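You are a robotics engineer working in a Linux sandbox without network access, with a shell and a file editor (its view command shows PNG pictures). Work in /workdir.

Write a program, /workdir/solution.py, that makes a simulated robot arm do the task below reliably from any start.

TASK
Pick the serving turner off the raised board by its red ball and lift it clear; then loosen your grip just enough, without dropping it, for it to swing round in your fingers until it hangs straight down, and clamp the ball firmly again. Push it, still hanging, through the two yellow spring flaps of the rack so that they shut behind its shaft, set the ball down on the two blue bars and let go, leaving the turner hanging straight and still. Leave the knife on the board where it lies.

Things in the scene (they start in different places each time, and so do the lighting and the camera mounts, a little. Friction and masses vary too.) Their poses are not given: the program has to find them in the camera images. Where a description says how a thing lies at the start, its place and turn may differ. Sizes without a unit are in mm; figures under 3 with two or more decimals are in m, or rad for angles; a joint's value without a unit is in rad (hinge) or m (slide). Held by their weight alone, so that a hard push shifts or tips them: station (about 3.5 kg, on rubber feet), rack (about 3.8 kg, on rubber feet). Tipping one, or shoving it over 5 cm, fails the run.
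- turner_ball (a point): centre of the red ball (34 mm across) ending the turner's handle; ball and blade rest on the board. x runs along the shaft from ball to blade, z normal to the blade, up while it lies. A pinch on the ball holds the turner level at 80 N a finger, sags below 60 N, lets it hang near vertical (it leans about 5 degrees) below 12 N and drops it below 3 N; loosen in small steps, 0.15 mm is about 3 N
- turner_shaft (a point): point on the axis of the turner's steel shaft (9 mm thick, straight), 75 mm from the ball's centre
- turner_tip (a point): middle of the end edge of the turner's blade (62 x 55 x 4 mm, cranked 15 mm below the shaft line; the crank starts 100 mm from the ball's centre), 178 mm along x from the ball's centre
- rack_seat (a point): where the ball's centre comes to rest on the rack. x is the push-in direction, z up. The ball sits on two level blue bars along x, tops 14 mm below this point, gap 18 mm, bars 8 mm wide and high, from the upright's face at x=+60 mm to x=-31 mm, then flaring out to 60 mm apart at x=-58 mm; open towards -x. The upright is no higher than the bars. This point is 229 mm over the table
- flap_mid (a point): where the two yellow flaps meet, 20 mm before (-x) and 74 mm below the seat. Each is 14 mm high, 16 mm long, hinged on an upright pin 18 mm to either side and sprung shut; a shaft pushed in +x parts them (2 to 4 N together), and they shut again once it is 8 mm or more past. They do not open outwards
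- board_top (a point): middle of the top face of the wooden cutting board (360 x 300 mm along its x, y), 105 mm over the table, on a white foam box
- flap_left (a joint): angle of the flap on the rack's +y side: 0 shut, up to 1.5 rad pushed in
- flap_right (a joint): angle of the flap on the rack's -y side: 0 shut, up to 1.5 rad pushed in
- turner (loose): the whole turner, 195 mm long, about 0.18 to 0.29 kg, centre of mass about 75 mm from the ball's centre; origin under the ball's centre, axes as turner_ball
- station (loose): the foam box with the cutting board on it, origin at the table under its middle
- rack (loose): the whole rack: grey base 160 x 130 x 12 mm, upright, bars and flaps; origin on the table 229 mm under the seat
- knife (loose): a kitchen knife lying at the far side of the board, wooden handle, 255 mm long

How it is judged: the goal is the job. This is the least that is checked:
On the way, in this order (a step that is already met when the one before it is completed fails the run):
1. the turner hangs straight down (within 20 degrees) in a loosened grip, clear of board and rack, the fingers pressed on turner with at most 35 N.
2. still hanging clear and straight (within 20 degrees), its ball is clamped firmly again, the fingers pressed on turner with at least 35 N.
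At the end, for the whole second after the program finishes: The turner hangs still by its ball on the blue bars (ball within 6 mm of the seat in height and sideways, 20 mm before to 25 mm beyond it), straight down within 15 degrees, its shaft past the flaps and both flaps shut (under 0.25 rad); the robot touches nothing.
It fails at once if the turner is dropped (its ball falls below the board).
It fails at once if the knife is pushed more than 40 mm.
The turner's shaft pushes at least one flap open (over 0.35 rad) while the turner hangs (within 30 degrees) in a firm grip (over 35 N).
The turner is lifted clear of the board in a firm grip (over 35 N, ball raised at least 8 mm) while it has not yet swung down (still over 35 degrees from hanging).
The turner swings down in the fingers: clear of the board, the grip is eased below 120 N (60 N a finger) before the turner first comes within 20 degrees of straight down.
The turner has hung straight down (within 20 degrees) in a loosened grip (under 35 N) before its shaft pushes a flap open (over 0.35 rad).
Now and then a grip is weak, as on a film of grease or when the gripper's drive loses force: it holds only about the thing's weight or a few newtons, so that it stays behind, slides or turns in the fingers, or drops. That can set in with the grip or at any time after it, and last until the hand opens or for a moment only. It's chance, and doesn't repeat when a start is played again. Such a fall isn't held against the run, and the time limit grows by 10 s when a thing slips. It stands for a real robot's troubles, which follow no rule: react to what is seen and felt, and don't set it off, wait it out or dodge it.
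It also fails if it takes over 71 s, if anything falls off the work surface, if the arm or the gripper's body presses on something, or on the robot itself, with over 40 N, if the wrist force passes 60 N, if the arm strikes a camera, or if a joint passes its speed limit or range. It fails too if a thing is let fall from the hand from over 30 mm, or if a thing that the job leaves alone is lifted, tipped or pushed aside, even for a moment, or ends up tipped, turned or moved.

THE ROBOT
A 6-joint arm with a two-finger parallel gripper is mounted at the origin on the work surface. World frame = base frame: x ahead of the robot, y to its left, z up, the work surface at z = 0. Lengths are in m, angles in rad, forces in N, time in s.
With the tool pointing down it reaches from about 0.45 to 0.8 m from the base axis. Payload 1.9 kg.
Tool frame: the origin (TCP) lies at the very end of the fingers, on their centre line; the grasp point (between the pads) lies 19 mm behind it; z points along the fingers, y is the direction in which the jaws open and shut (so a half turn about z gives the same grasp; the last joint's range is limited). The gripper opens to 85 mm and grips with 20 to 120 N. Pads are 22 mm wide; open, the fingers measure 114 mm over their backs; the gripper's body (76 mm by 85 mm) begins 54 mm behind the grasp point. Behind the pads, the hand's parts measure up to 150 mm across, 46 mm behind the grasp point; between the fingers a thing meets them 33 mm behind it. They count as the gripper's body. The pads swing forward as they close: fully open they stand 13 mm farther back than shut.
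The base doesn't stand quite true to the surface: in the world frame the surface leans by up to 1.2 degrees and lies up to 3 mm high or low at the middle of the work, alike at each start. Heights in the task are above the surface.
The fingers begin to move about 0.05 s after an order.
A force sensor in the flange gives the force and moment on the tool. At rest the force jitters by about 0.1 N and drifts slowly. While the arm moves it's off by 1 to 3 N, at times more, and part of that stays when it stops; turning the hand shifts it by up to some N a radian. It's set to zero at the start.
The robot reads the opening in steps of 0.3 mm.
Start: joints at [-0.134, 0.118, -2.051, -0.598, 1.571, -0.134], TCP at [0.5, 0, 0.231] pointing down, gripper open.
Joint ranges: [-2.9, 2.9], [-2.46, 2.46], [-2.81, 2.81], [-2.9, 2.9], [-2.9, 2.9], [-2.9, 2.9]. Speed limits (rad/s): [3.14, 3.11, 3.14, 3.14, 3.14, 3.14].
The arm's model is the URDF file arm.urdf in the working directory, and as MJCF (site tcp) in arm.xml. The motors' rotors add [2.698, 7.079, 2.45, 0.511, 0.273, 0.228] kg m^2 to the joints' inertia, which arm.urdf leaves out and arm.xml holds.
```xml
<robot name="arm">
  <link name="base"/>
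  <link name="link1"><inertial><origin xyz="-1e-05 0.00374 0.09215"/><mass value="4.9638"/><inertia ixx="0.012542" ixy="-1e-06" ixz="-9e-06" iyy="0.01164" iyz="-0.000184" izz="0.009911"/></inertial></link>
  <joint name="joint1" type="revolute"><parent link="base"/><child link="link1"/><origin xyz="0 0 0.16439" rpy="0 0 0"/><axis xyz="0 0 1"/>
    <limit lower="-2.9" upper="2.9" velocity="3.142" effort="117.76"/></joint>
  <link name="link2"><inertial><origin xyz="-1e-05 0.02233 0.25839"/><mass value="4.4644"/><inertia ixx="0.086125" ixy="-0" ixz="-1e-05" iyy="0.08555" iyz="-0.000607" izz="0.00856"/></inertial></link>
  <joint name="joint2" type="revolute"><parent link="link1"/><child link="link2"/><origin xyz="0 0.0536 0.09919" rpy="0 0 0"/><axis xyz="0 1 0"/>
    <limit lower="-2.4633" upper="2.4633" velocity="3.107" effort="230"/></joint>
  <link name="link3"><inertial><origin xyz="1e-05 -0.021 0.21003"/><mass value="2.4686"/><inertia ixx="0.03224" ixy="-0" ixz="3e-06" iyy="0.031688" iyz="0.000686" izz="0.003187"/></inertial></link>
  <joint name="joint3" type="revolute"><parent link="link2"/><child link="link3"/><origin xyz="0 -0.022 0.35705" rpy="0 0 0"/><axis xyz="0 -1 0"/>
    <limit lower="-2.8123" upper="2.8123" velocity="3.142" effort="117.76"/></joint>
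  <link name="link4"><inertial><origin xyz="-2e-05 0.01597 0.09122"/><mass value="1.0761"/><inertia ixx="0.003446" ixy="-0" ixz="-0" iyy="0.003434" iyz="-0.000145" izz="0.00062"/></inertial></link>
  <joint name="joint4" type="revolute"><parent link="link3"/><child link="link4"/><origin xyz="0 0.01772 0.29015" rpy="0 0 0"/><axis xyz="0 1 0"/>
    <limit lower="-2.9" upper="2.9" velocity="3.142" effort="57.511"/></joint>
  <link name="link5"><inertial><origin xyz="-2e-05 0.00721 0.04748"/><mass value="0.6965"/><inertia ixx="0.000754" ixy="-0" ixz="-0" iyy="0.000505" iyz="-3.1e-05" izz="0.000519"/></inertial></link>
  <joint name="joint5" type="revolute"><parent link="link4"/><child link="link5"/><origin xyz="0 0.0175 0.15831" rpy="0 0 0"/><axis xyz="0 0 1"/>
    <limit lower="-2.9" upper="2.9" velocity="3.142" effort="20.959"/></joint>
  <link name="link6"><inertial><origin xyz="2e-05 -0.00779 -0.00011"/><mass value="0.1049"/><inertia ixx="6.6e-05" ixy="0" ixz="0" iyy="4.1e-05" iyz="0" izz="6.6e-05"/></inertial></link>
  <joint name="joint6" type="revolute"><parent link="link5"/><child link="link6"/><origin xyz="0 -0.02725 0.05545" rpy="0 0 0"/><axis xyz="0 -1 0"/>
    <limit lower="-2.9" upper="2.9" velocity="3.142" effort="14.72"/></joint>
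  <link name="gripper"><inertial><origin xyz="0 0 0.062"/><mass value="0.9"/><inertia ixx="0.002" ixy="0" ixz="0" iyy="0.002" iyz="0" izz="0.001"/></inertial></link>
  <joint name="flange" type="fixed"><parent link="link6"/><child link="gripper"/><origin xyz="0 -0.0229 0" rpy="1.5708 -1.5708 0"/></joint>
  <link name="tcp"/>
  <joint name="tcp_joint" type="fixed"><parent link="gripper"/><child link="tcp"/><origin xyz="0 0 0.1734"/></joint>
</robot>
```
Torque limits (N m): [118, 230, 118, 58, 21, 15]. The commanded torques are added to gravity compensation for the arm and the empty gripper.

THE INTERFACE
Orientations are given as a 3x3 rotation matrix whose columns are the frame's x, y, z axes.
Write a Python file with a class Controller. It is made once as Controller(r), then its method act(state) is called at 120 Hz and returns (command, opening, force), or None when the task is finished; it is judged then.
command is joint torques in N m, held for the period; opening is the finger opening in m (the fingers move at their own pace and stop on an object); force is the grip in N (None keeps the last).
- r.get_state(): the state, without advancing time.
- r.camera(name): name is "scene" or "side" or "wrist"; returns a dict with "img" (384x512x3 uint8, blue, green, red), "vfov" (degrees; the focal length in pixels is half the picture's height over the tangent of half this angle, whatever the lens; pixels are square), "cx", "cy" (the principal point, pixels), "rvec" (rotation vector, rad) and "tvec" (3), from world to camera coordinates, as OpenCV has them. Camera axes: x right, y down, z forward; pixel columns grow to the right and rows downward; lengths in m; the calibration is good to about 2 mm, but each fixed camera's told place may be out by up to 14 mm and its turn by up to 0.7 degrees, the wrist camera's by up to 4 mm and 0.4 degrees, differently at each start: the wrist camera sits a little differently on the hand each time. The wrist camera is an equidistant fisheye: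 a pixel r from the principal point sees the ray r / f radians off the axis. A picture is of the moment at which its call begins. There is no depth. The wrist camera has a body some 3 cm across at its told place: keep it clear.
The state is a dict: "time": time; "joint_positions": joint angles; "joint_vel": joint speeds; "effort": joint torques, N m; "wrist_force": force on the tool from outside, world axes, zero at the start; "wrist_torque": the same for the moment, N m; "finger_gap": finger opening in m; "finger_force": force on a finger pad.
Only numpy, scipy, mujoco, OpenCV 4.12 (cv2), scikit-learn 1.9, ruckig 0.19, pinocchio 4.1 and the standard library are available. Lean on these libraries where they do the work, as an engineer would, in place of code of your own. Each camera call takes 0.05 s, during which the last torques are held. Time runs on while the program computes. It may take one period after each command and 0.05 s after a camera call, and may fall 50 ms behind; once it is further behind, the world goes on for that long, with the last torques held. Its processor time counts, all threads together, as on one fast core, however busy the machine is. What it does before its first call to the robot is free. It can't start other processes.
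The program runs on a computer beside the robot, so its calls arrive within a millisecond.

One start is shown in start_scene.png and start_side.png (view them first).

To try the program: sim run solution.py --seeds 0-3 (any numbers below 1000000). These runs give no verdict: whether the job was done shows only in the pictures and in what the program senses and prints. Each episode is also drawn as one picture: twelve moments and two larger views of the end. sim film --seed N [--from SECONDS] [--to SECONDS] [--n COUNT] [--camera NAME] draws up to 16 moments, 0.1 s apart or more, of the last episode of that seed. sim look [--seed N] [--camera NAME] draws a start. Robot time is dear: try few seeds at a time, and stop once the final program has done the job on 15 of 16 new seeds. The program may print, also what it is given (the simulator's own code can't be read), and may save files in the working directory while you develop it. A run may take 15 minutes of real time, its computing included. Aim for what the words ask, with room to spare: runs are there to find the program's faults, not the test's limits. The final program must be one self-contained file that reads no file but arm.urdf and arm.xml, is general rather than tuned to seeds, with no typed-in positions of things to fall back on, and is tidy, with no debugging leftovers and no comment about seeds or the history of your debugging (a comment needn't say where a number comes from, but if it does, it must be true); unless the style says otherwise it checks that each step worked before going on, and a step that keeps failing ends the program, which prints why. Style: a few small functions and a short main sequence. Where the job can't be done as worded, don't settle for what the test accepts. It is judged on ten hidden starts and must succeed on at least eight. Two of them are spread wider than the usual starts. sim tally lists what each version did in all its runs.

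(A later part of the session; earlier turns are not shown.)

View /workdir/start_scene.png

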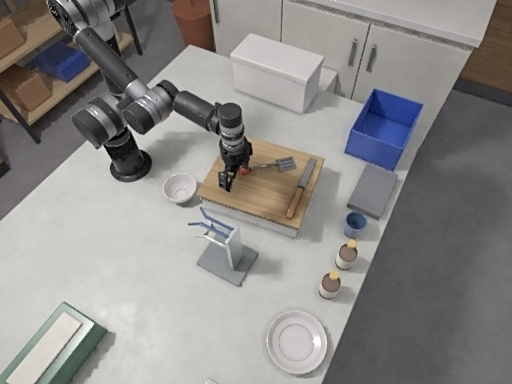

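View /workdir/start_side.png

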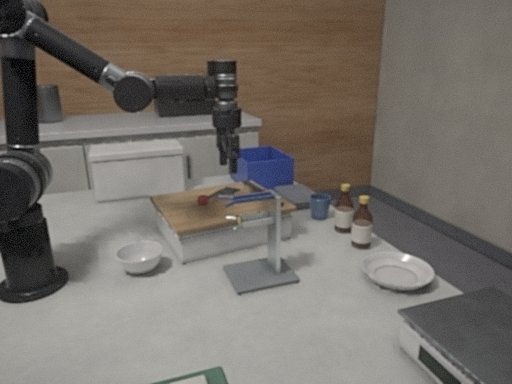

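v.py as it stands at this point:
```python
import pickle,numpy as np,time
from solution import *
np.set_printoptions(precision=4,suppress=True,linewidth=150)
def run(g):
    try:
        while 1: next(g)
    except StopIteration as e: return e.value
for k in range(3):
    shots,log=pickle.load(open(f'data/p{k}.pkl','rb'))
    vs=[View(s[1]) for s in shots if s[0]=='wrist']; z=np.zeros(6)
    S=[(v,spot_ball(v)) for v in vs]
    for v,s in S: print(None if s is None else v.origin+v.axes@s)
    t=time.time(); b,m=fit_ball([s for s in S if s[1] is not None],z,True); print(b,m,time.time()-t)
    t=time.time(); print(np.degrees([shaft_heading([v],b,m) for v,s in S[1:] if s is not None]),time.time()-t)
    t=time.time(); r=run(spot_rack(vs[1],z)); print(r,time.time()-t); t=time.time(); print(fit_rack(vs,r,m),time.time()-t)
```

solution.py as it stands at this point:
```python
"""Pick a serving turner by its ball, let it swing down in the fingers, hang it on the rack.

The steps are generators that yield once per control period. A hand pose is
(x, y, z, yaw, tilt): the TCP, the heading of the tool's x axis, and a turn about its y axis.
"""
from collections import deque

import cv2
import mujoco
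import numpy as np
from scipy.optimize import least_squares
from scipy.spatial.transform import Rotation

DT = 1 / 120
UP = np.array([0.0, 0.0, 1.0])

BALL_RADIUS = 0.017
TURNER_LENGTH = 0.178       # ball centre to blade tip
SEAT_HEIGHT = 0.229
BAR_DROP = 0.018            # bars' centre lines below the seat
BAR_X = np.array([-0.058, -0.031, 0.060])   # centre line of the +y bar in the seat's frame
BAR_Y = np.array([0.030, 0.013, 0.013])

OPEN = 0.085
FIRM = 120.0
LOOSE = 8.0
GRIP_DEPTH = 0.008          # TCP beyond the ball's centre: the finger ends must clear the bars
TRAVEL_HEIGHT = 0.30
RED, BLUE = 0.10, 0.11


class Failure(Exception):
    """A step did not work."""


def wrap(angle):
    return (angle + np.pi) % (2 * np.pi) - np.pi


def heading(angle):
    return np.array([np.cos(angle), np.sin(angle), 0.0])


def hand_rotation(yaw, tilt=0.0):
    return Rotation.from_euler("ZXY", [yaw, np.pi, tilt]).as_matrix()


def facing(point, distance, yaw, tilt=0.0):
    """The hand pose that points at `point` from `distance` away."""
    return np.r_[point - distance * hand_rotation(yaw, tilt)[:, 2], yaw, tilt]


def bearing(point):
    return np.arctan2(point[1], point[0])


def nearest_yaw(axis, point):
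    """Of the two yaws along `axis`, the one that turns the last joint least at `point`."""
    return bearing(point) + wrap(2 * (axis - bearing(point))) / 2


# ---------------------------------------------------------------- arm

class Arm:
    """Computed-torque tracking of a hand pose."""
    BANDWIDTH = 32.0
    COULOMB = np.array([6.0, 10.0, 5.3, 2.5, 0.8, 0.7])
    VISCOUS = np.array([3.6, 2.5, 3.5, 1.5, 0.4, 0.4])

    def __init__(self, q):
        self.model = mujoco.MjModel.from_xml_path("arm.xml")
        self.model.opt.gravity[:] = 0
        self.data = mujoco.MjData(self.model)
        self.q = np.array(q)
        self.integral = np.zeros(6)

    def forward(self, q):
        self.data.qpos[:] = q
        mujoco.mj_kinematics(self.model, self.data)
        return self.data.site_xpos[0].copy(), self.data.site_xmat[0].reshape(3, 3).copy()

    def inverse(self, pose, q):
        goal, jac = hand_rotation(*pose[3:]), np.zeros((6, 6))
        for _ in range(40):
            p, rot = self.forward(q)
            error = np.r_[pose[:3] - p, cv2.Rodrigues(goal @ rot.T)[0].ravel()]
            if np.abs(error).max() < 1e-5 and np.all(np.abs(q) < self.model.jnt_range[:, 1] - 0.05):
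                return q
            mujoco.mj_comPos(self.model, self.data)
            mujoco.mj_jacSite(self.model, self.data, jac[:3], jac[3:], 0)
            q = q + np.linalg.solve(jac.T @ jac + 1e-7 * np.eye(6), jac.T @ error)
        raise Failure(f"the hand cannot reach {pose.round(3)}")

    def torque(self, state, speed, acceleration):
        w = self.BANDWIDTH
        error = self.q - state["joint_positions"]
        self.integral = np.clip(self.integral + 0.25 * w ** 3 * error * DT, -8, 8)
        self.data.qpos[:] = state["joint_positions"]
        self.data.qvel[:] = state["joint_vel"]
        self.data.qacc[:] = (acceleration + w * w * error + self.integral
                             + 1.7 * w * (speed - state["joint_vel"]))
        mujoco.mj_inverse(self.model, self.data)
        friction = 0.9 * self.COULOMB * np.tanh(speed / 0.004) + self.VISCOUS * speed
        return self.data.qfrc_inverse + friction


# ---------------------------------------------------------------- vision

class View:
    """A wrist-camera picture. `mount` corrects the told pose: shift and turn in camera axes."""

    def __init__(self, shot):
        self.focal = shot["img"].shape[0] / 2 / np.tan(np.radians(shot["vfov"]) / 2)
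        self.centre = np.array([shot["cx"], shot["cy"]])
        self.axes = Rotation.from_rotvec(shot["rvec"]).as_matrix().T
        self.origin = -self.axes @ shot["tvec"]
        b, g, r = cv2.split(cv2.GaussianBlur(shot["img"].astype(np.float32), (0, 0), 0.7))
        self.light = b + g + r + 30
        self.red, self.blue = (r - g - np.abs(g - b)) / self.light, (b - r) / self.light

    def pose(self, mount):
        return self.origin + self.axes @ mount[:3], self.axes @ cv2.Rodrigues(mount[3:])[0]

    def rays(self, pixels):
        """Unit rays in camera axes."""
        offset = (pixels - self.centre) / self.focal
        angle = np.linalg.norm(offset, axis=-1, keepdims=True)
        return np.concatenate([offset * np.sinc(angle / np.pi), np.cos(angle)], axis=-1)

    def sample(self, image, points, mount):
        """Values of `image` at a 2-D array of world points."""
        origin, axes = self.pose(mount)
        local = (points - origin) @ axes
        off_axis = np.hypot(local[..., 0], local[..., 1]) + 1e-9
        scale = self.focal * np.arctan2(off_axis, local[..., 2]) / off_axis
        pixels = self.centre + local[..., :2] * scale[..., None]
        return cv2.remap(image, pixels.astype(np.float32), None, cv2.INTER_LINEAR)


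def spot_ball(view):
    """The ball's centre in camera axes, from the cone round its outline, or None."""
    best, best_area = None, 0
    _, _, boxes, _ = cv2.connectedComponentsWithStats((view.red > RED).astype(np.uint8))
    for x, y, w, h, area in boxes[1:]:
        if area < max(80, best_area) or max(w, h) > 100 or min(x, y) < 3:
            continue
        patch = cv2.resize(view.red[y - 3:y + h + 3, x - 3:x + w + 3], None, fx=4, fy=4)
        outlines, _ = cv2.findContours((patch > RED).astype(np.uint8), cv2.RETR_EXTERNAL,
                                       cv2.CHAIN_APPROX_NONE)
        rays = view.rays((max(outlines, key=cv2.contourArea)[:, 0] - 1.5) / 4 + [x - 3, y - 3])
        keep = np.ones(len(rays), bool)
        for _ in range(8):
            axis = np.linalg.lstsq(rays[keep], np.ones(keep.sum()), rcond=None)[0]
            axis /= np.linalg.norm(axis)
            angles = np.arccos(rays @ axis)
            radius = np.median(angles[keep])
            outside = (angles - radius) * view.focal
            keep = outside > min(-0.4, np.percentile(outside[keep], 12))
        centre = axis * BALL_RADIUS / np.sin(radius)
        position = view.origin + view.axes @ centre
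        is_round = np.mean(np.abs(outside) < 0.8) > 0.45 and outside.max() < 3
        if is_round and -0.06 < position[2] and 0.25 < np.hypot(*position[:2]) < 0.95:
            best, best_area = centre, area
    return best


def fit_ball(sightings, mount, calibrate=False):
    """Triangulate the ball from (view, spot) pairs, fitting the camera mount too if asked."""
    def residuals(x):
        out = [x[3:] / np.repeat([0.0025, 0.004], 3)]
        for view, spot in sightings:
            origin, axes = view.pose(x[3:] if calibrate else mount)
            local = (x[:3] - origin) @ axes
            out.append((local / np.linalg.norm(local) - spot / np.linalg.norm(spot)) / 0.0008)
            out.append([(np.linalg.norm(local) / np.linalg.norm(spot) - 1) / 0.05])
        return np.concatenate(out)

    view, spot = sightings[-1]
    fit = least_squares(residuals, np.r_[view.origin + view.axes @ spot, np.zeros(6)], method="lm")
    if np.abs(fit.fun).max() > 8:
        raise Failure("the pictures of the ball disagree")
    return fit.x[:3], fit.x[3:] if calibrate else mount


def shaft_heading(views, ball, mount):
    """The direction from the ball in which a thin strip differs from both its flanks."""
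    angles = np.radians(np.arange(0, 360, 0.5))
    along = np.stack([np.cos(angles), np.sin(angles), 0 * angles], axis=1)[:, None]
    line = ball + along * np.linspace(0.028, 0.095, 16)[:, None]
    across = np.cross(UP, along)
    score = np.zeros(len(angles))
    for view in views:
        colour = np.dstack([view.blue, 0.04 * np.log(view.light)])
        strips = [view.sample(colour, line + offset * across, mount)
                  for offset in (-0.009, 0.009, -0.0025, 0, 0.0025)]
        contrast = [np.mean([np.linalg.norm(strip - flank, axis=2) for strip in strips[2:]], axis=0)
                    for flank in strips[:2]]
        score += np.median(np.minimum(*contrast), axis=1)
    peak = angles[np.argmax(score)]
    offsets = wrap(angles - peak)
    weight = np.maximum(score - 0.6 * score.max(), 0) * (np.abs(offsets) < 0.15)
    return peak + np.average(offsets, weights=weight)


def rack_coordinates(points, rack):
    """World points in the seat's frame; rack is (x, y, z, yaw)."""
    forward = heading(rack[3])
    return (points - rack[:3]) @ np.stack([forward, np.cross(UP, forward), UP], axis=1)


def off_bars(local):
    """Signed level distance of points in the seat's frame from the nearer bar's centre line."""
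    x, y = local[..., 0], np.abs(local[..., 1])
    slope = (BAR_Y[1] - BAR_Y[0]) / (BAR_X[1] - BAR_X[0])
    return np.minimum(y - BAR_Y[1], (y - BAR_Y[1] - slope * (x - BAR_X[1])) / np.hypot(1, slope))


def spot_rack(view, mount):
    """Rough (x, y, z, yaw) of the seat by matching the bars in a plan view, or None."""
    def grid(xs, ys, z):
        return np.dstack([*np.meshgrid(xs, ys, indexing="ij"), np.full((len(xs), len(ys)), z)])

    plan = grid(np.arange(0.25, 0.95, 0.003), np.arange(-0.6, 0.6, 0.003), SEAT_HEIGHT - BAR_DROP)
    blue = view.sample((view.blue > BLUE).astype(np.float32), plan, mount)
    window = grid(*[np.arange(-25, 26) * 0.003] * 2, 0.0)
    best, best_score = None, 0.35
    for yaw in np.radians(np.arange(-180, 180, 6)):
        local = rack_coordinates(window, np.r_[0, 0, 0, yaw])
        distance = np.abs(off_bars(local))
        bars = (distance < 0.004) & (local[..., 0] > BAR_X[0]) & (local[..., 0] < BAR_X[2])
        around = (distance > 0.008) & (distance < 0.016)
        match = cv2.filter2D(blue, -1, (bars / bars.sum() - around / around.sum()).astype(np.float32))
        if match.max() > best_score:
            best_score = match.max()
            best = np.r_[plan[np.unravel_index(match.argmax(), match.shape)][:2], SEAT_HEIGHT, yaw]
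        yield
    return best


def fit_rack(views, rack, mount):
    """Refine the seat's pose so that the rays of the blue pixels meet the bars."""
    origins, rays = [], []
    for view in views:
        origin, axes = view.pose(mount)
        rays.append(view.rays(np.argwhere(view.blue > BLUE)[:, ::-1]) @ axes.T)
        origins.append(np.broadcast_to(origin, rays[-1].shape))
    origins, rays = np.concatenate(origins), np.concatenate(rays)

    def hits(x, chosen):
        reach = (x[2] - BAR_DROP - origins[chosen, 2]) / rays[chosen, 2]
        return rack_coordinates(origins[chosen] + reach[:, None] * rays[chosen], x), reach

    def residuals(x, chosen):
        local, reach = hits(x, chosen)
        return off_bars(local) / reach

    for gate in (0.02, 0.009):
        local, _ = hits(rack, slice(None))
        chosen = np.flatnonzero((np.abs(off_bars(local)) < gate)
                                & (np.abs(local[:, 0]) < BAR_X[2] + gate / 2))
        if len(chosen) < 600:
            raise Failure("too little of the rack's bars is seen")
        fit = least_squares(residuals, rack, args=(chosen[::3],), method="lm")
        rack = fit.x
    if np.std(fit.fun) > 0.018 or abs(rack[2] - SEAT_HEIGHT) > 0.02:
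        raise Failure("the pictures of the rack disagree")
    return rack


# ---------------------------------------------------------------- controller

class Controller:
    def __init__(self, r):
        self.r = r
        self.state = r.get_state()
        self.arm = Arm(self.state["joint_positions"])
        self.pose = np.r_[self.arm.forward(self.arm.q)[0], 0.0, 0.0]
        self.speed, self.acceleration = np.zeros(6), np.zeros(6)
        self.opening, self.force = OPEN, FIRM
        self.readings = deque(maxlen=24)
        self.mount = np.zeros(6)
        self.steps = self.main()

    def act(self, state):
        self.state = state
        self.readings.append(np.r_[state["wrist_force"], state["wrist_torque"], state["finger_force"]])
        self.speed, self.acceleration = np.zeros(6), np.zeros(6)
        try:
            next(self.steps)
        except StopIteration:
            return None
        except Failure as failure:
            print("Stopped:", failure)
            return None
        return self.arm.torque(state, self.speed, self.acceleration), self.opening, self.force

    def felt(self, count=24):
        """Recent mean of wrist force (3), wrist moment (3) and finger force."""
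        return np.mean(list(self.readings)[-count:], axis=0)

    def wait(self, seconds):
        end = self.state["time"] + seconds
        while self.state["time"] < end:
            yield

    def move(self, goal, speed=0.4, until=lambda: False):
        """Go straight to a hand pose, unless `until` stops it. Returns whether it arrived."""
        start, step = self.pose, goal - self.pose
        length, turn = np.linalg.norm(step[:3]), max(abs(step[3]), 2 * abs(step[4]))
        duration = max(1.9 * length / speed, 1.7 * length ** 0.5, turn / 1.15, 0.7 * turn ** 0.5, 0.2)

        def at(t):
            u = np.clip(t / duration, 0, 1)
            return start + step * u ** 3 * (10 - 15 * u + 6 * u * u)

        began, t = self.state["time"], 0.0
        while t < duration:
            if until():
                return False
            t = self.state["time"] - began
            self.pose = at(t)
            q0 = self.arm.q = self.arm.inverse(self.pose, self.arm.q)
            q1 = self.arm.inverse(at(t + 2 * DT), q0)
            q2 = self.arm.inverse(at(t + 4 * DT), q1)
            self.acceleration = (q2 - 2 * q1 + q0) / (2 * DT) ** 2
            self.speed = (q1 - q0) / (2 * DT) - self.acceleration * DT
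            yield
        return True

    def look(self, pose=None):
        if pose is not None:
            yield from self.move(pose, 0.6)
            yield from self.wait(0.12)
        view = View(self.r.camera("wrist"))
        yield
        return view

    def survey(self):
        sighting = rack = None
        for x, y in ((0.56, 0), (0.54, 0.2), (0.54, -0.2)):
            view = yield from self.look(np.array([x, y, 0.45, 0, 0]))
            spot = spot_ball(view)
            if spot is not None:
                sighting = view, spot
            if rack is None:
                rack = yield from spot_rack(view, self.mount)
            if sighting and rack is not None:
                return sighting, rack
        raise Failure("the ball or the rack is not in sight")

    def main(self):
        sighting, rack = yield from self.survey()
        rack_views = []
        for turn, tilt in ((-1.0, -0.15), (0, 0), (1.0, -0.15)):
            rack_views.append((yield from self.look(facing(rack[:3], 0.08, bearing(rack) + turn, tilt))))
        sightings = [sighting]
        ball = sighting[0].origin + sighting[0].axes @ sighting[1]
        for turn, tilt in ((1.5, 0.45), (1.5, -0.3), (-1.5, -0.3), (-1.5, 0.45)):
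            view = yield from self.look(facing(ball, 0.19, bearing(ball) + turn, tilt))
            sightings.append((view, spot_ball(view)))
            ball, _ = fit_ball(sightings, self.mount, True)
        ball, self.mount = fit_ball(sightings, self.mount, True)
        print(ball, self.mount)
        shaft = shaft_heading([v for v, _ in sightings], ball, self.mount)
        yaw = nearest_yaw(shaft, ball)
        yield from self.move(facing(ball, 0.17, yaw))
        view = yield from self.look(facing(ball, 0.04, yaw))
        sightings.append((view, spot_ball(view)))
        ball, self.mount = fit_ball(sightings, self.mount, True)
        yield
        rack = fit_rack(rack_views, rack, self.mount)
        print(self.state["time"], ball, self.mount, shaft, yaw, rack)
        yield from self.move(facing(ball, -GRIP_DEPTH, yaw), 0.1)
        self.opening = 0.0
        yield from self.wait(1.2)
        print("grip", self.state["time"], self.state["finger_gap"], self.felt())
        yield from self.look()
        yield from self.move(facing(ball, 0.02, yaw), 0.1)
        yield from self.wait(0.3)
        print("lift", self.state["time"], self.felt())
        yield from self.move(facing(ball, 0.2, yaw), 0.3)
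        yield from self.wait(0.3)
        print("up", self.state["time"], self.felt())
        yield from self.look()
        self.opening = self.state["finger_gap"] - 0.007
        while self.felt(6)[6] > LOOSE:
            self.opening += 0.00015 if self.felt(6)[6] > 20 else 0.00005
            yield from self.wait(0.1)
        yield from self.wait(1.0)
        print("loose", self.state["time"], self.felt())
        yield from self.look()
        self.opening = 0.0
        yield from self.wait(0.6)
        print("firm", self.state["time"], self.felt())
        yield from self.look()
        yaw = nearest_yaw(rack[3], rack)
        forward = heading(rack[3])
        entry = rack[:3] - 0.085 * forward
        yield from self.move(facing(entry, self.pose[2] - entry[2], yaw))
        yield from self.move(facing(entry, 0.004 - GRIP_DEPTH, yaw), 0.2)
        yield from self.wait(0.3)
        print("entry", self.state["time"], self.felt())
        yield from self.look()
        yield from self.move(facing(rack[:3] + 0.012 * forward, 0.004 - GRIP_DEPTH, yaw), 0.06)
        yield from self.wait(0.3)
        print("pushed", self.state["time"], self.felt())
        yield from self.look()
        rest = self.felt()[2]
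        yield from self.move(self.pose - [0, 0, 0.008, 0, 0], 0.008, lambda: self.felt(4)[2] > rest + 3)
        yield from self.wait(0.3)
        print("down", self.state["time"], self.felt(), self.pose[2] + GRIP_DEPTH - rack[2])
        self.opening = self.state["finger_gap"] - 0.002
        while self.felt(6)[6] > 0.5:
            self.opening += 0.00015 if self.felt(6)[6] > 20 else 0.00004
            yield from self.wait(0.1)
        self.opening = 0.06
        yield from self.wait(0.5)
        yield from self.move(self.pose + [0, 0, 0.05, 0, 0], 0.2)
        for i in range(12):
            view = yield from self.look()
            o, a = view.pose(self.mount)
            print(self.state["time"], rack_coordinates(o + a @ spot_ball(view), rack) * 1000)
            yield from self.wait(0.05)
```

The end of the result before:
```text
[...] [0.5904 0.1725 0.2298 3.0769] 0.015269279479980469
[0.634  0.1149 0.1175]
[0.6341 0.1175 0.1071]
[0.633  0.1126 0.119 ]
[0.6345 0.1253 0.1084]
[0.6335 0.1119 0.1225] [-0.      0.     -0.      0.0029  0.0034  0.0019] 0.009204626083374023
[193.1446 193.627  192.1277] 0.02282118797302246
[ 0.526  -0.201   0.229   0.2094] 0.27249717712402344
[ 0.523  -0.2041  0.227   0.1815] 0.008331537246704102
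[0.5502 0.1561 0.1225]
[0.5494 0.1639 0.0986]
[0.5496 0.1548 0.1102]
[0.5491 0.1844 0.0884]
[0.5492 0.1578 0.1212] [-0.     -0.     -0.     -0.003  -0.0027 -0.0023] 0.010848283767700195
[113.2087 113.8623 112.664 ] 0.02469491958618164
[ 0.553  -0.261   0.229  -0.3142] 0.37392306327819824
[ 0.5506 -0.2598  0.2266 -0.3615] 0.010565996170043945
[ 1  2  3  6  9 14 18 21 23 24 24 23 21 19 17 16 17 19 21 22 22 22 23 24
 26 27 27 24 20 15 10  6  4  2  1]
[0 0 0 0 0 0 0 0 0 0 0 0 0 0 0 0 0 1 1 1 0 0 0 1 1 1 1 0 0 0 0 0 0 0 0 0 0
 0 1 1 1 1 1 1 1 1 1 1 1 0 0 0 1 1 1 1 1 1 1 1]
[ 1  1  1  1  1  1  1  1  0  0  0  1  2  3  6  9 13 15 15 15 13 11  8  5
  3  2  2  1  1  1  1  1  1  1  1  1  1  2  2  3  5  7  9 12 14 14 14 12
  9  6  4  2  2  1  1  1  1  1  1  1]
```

```bash
cd /workdir; sed -i 's/^RED, BLUE = .*/RED, BLUE = 0.07, 0.075/' solution.py
python3 - <<'EOF'
s=open('solution.py').read()
s=s.replace('''        outlines, _ = cv2.findContours((patch > RED).astype(np.uint8), cv2.RETR_EXTERNAL,
                                       cv2.CHAIN_APPROX_NONE)
''','''        inside = (patch > 0.45 * np.median(patch[patch > RED])).astype(np.uint8)
        outlines, _ = cv2.findContours(inside, cv2.RETR_EXTERNAL, cv2.CHAIN_APPROX_NONE)
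''')
open('solution.py','w').write(s)
EOF
cat >> v.py <<'EOF'
    r=fit_rack(vs,r,m)
    if abs(r[3])>2: r[3]-=np.pi; r=fit_rack(vs,r,m)
    X,Y=np.meshgrid(np.arange(-80,80,.5)/1e3,np.arange(-50,50,.5)/1e3)
    f=heading(r[3]); P=r[:3]+X[...,None]*f+Y[...,None]*np.cross(UP,f)-UP*BAR_DROP
    o=[]
    for v in vs:
        im=cv2.cvtColor(np.clip(v.sample(v.blue,P,m)*1200,0,255).astype(np.uint8),cv2.COLOR_GRAY2BGR)
        for sg in (1,-1): cv2.polylines(im,[np.c_[BAR_X*2000+160,sg*BAR_Y*2000+100].round().astype(np.int32)],0,(0,0,255))
        o.append(im)
    out=np.hstack(o) if k==0 else np.vstack([out,np.hstack(o)])
cv2.imwrite('pics/a.png',out)
EOF
python3 v.py
```

View /workdir/pics/a.png

```text
[ 0.4243 -0.2427  0.1112]
[ 0.4231 -0.2433  0.1032]
[ 0.4237 -0.2526  0.1049]
[ 0.421  -0.2365  0.1003]
[ 0.4294 -0.2333  0.1197] [-0.      0.     -0.      0.0027 -0.0014  0.0021] 0.00820159912109375
[77.1194 76.9112 77.7797] 0.020238876342773438
[ 0.559   0.174   0.229  -0.1047] 0.28362154960632324
[ 0.5602  0.174   0.2298 -0.065 ] 0.021808862686157227
[0.634  0.1149 0.1175]
[0.6326 0.1149 0.1188]
[0.6329 0.1128 0.1199]
[0.6324 0.115  0.1214]
[0.6335 0.1119 0.1225] [-0.      0.     -0.      0.0029  0.0034  0.0021] 0.005688667297363281
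[193.1337 193.6129 192.1301] 0.021747827529907227
[ 0.523  -0.201   0.229   0.2094] 0.29760146141052246
[ 0.5227 -0.204   0.2266  0.1834] 0.012429237365722656
[0.5505 0.154  0.126 ]
[0.5503 0.1568 0.1198]
[0.55   0.1557 0.1162]
[0.5501 0.1673 0.1074]
[0.5494 0.1579 0.1211] [-0.     -0.     -0.     -0.0022 -0.003  -0.002 ] 0.009790182113647461
[112.9716 113.7769 112.3486] 0.022300004959106445
[ 0.553  -0.261   0.229  -0.4189] 0.31139063835144043
[ 0.5513 -0.2596  0.2267 -0.3598] 0.012600898742675781
```

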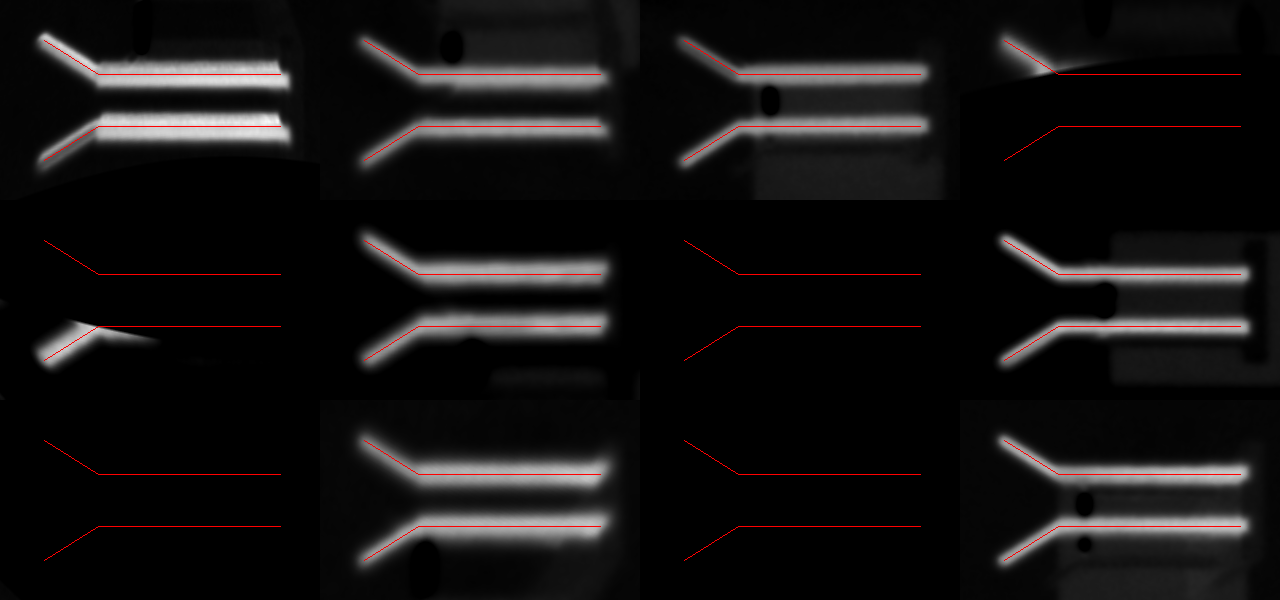

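```bash
cd /workdir; python3 - <<'EOF'
s=open('solution.py').read()
s=s.replace('''(b - r) / self.light
''','''(b - r) / self.light
        thin_blue = cv2.morphologyEx(np.maximum(self.blue, 0), cv2.MORPH_TOPHAT, np.ones((25, 25)))
        self.bars = (thin_blue > BLUE) & (self.light > 100)
''')
s=s.replace("(view.blue > BLUE).astype","view.bars.astype").replace("view.blue > BLUE","view.bars").replace("0.07, 0.075","0.07, 0.065")
s=s.replace('''        match = cv2.filter2D(blue, -1, (bars / bars.sum() - around / around.sum()).astype(np.float32))
''','''        weight = np.where(local[..., 0] < BAR_X[1], 3, 1)
        bars, around = bars * weight, around * weight
        match = cv2.filter2D(blue, -1, (bars / bars.sum() - around / around.sum()).astype(np.float32))
''')
open('solution.py','w').write(s)
EOF
python3 v.py | grep -A1 '0.229 '; cat solution.py hook.py > dev.py; sim run dev.py --seeds 0-1
```

```text
[ 0.559   0.174   0.229  -0.1047] 0.25809454917907715
[ 0.5601  0.1741  0.2297 -0.0655] 0.010594844818115234
--
[ 0.523  -0.201   0.229   0.2094] 0.29501914978027344
[ 0.5228 -0.2041  0.2267  0.1813] 0.007430076599121094
--
[ 0.553  -0.258   0.229  -0.3142] 0.3274269104003906
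[ 0.5507 -0.2594  0.2267 -0.3639] 0.014221429824829102
seed 0: ran (46.96 s)
  peaks (forces smoothed over 0.04 s; joint_speed as a share of its limit): {'wrist_N': 20.62, 'joint_speed': 0.81}
  printed:
    [0.6357 0.1115 0.1217] [ 0.     -0.0024  0.0009  0.003   0.0031  0.0041]
    14.2583 [0.6356 0.1113 0.1218] [-0.0013 -0.0035  0.0006 -0.      0.0064  0.0053] 3.3699876802720756 0.22839502668228273 [ 0.5263 -0.2034  0.2279  0.1857]
    grip 16.3833 0.028797000000000003 [ -2.3138  -0.3063  14.3294  -0.1046   0.0558   0.0286 117.6523]
    lift 17.2833 [ -2.5842   0.0252  -2.2529   0.0302  -0.0473   0.0246 118.7266]
    up 18.7333 [ -2.6917  -0.0056  -2.1601   0.0307  -0.0445   0.0255 118.7377]
    loose 28.7833 [-2.7651 -0.0171 -2.2765  0.0036  0.0742  0.0266  7.6565]
    firm 29.4417 [ -2.6908  -0.0469  -2.1981   0.0052   0.0625   0.0265 118.7317]
    entry 32.575 [ -2.3156   0.5367  -1.4598   0.0287   0.0504   0.0227 120.0866]
    pushed 36.0167 [-14.6048  12.1255   6.2131   3.0438   2.9775  -0.3121 120.9964]
    down 36.4917 [-14.4741  13.1958   9.5412   3.2089   2.991   -0.2979 121.1904] 0.003986422398901263
    Traceback (most recent call last):
      File "/workdir/dev.py", line 443, in act
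        try: out = super().act(st)
                   ~~~~~~~~~~~^^^^
      File "/workdir/dev.py", line 293, in act
        next(self.steps)
        ~~~~^^^^^^^^^^^^
      File "/workdir/dev.py", line 426, in main
        print(self.state["time"], rack_coordinates(o + a @ spot_ball(view), rack) * 1000)
                                                       ~~^~~~~~~~~~~~~~~~~
    ValueError: matmul: Input operand 1 does not have enough dimensions (has 0, gufunc core with signature (n?,k),(k,m?)->(n?,m?) requires 1)
    
    LOG data/r14796397.pkl
seed 1: ran (48.4 s)
  peaks (forces smoothed over 0.04 s; joint_speed as a share of its limit): {'wrist_N': 14.92, 'joint_speed': 0.71}
  printed:
    [ 0.4315 -0.238   0.1207] [ 0.0042 -0.0023 -0.0004  0.0016  0.0009  0.0021]
    13.925 [ 0.4316 -0.238   0.1207] [ 0.0043 -0.0024 -0.0006  0.0016  0.0005  0.0019] 1.3502854168154466 -1.7913072367743468 [ 0.5626  0.1693  0.2297 -0.0731]
    grip 16.05 0.028797000000000003 [-10.6059   3.383   15.0024   0.0725  -0.1417  -0.1832 117.6473]
    lift 16.95 [-11.6635   3.1683  -2.6245  -0.1518   0.0932  -0.1961 118.7967]
    up 18.4083 [-11.4491   3.0928  -2.8361  -0.1482   0.0925  -0.194  118.8127]
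    loose 28.675 [-11.343    2.6972  -2.4975   0.0105   0.057   -0.1883   7.9017]
    firm 29.3333 [-11.257    3.0398  -2.5219   0.0058   0.0584  -0.1889 118.7912]
    entry 32.6 [ -0.3878  -0.2091  -1.814   -0.0065  -0.026   -0.006  118.88  ]
    pushed 36.0417 [ -0.9821  -0.1763  -2.1329  -0.0045  -0.0181  -0.0101 118.9313]
    down 37.1083 [ -1.0184  -0.1474   1.1089   0.0506   0.0684  -0.0089 119.2522] 0.0018844561546206562
    45.8583 [  8.6711  -1.1408 -17.7922]
    45.9667 [  8.7193  -1.1439 -17.9067]
    46.075 [  8.8569  -1.1281 -17.7347]
    46.1833 [  8.8443  -1.1348 -17.7828]
    46.2917 [  8.8209  -1.1231 -17.787 ]
    46.4 [  8.6621  -1.1499 -18.0235]
    46.5083 [  8.8901  -1.1028 -17.4742]
    46.6167 [  8.7952  -1.125  -17.8009]
    46.725 [  8.9431  -1.1232 -17.5886]
    46.8333 [  8.8434  -1.134  -17.805 ]
    46.9417 [  8.8505  -1.1184 -17.6891]
    47.05 [  8.8774  -1.1107 -17.6346]
    LOG data/r14799768.pkl
seed 0 drawn, picture: /workdir/pics/film_5_0.png
seed 1 drawn, picture: /workdir/pics/film_5_1.png
2 run
```

View /workdir/pics/film_5_0.png

```bash
cd /workdir; cat > sh.py <<'EOF'
import pickle,sys,numpy as np,cv2
shots,log=pickle.load(open(sys.argv[1],'rb'))
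a,b=int(sys.argv[2]),int(sys.argv[3])
ims=[]
for t,c,p,st in shots[a:b]:
    im=c['img'].copy(); cv2.putText(im,'%.1f'%t,(5,20),0,0.7,(0,255,255),2); ims.append(im)
while len(ims)%4: ims.append(ims[0]*0)
cv2.imwrite('pics/a.png',np.vstack([np.hstack(ims[i:i+4]) for i in range(0,len(ims),4)]))
EOF
python3 sh.py data/r14796397.pkl 0 16; cp pics/a.png pics/b.png; python3 sh.py data/r14799768.pkl 8 16
```

View /workdir/pics/b.png

View /workdir/pics/a.png

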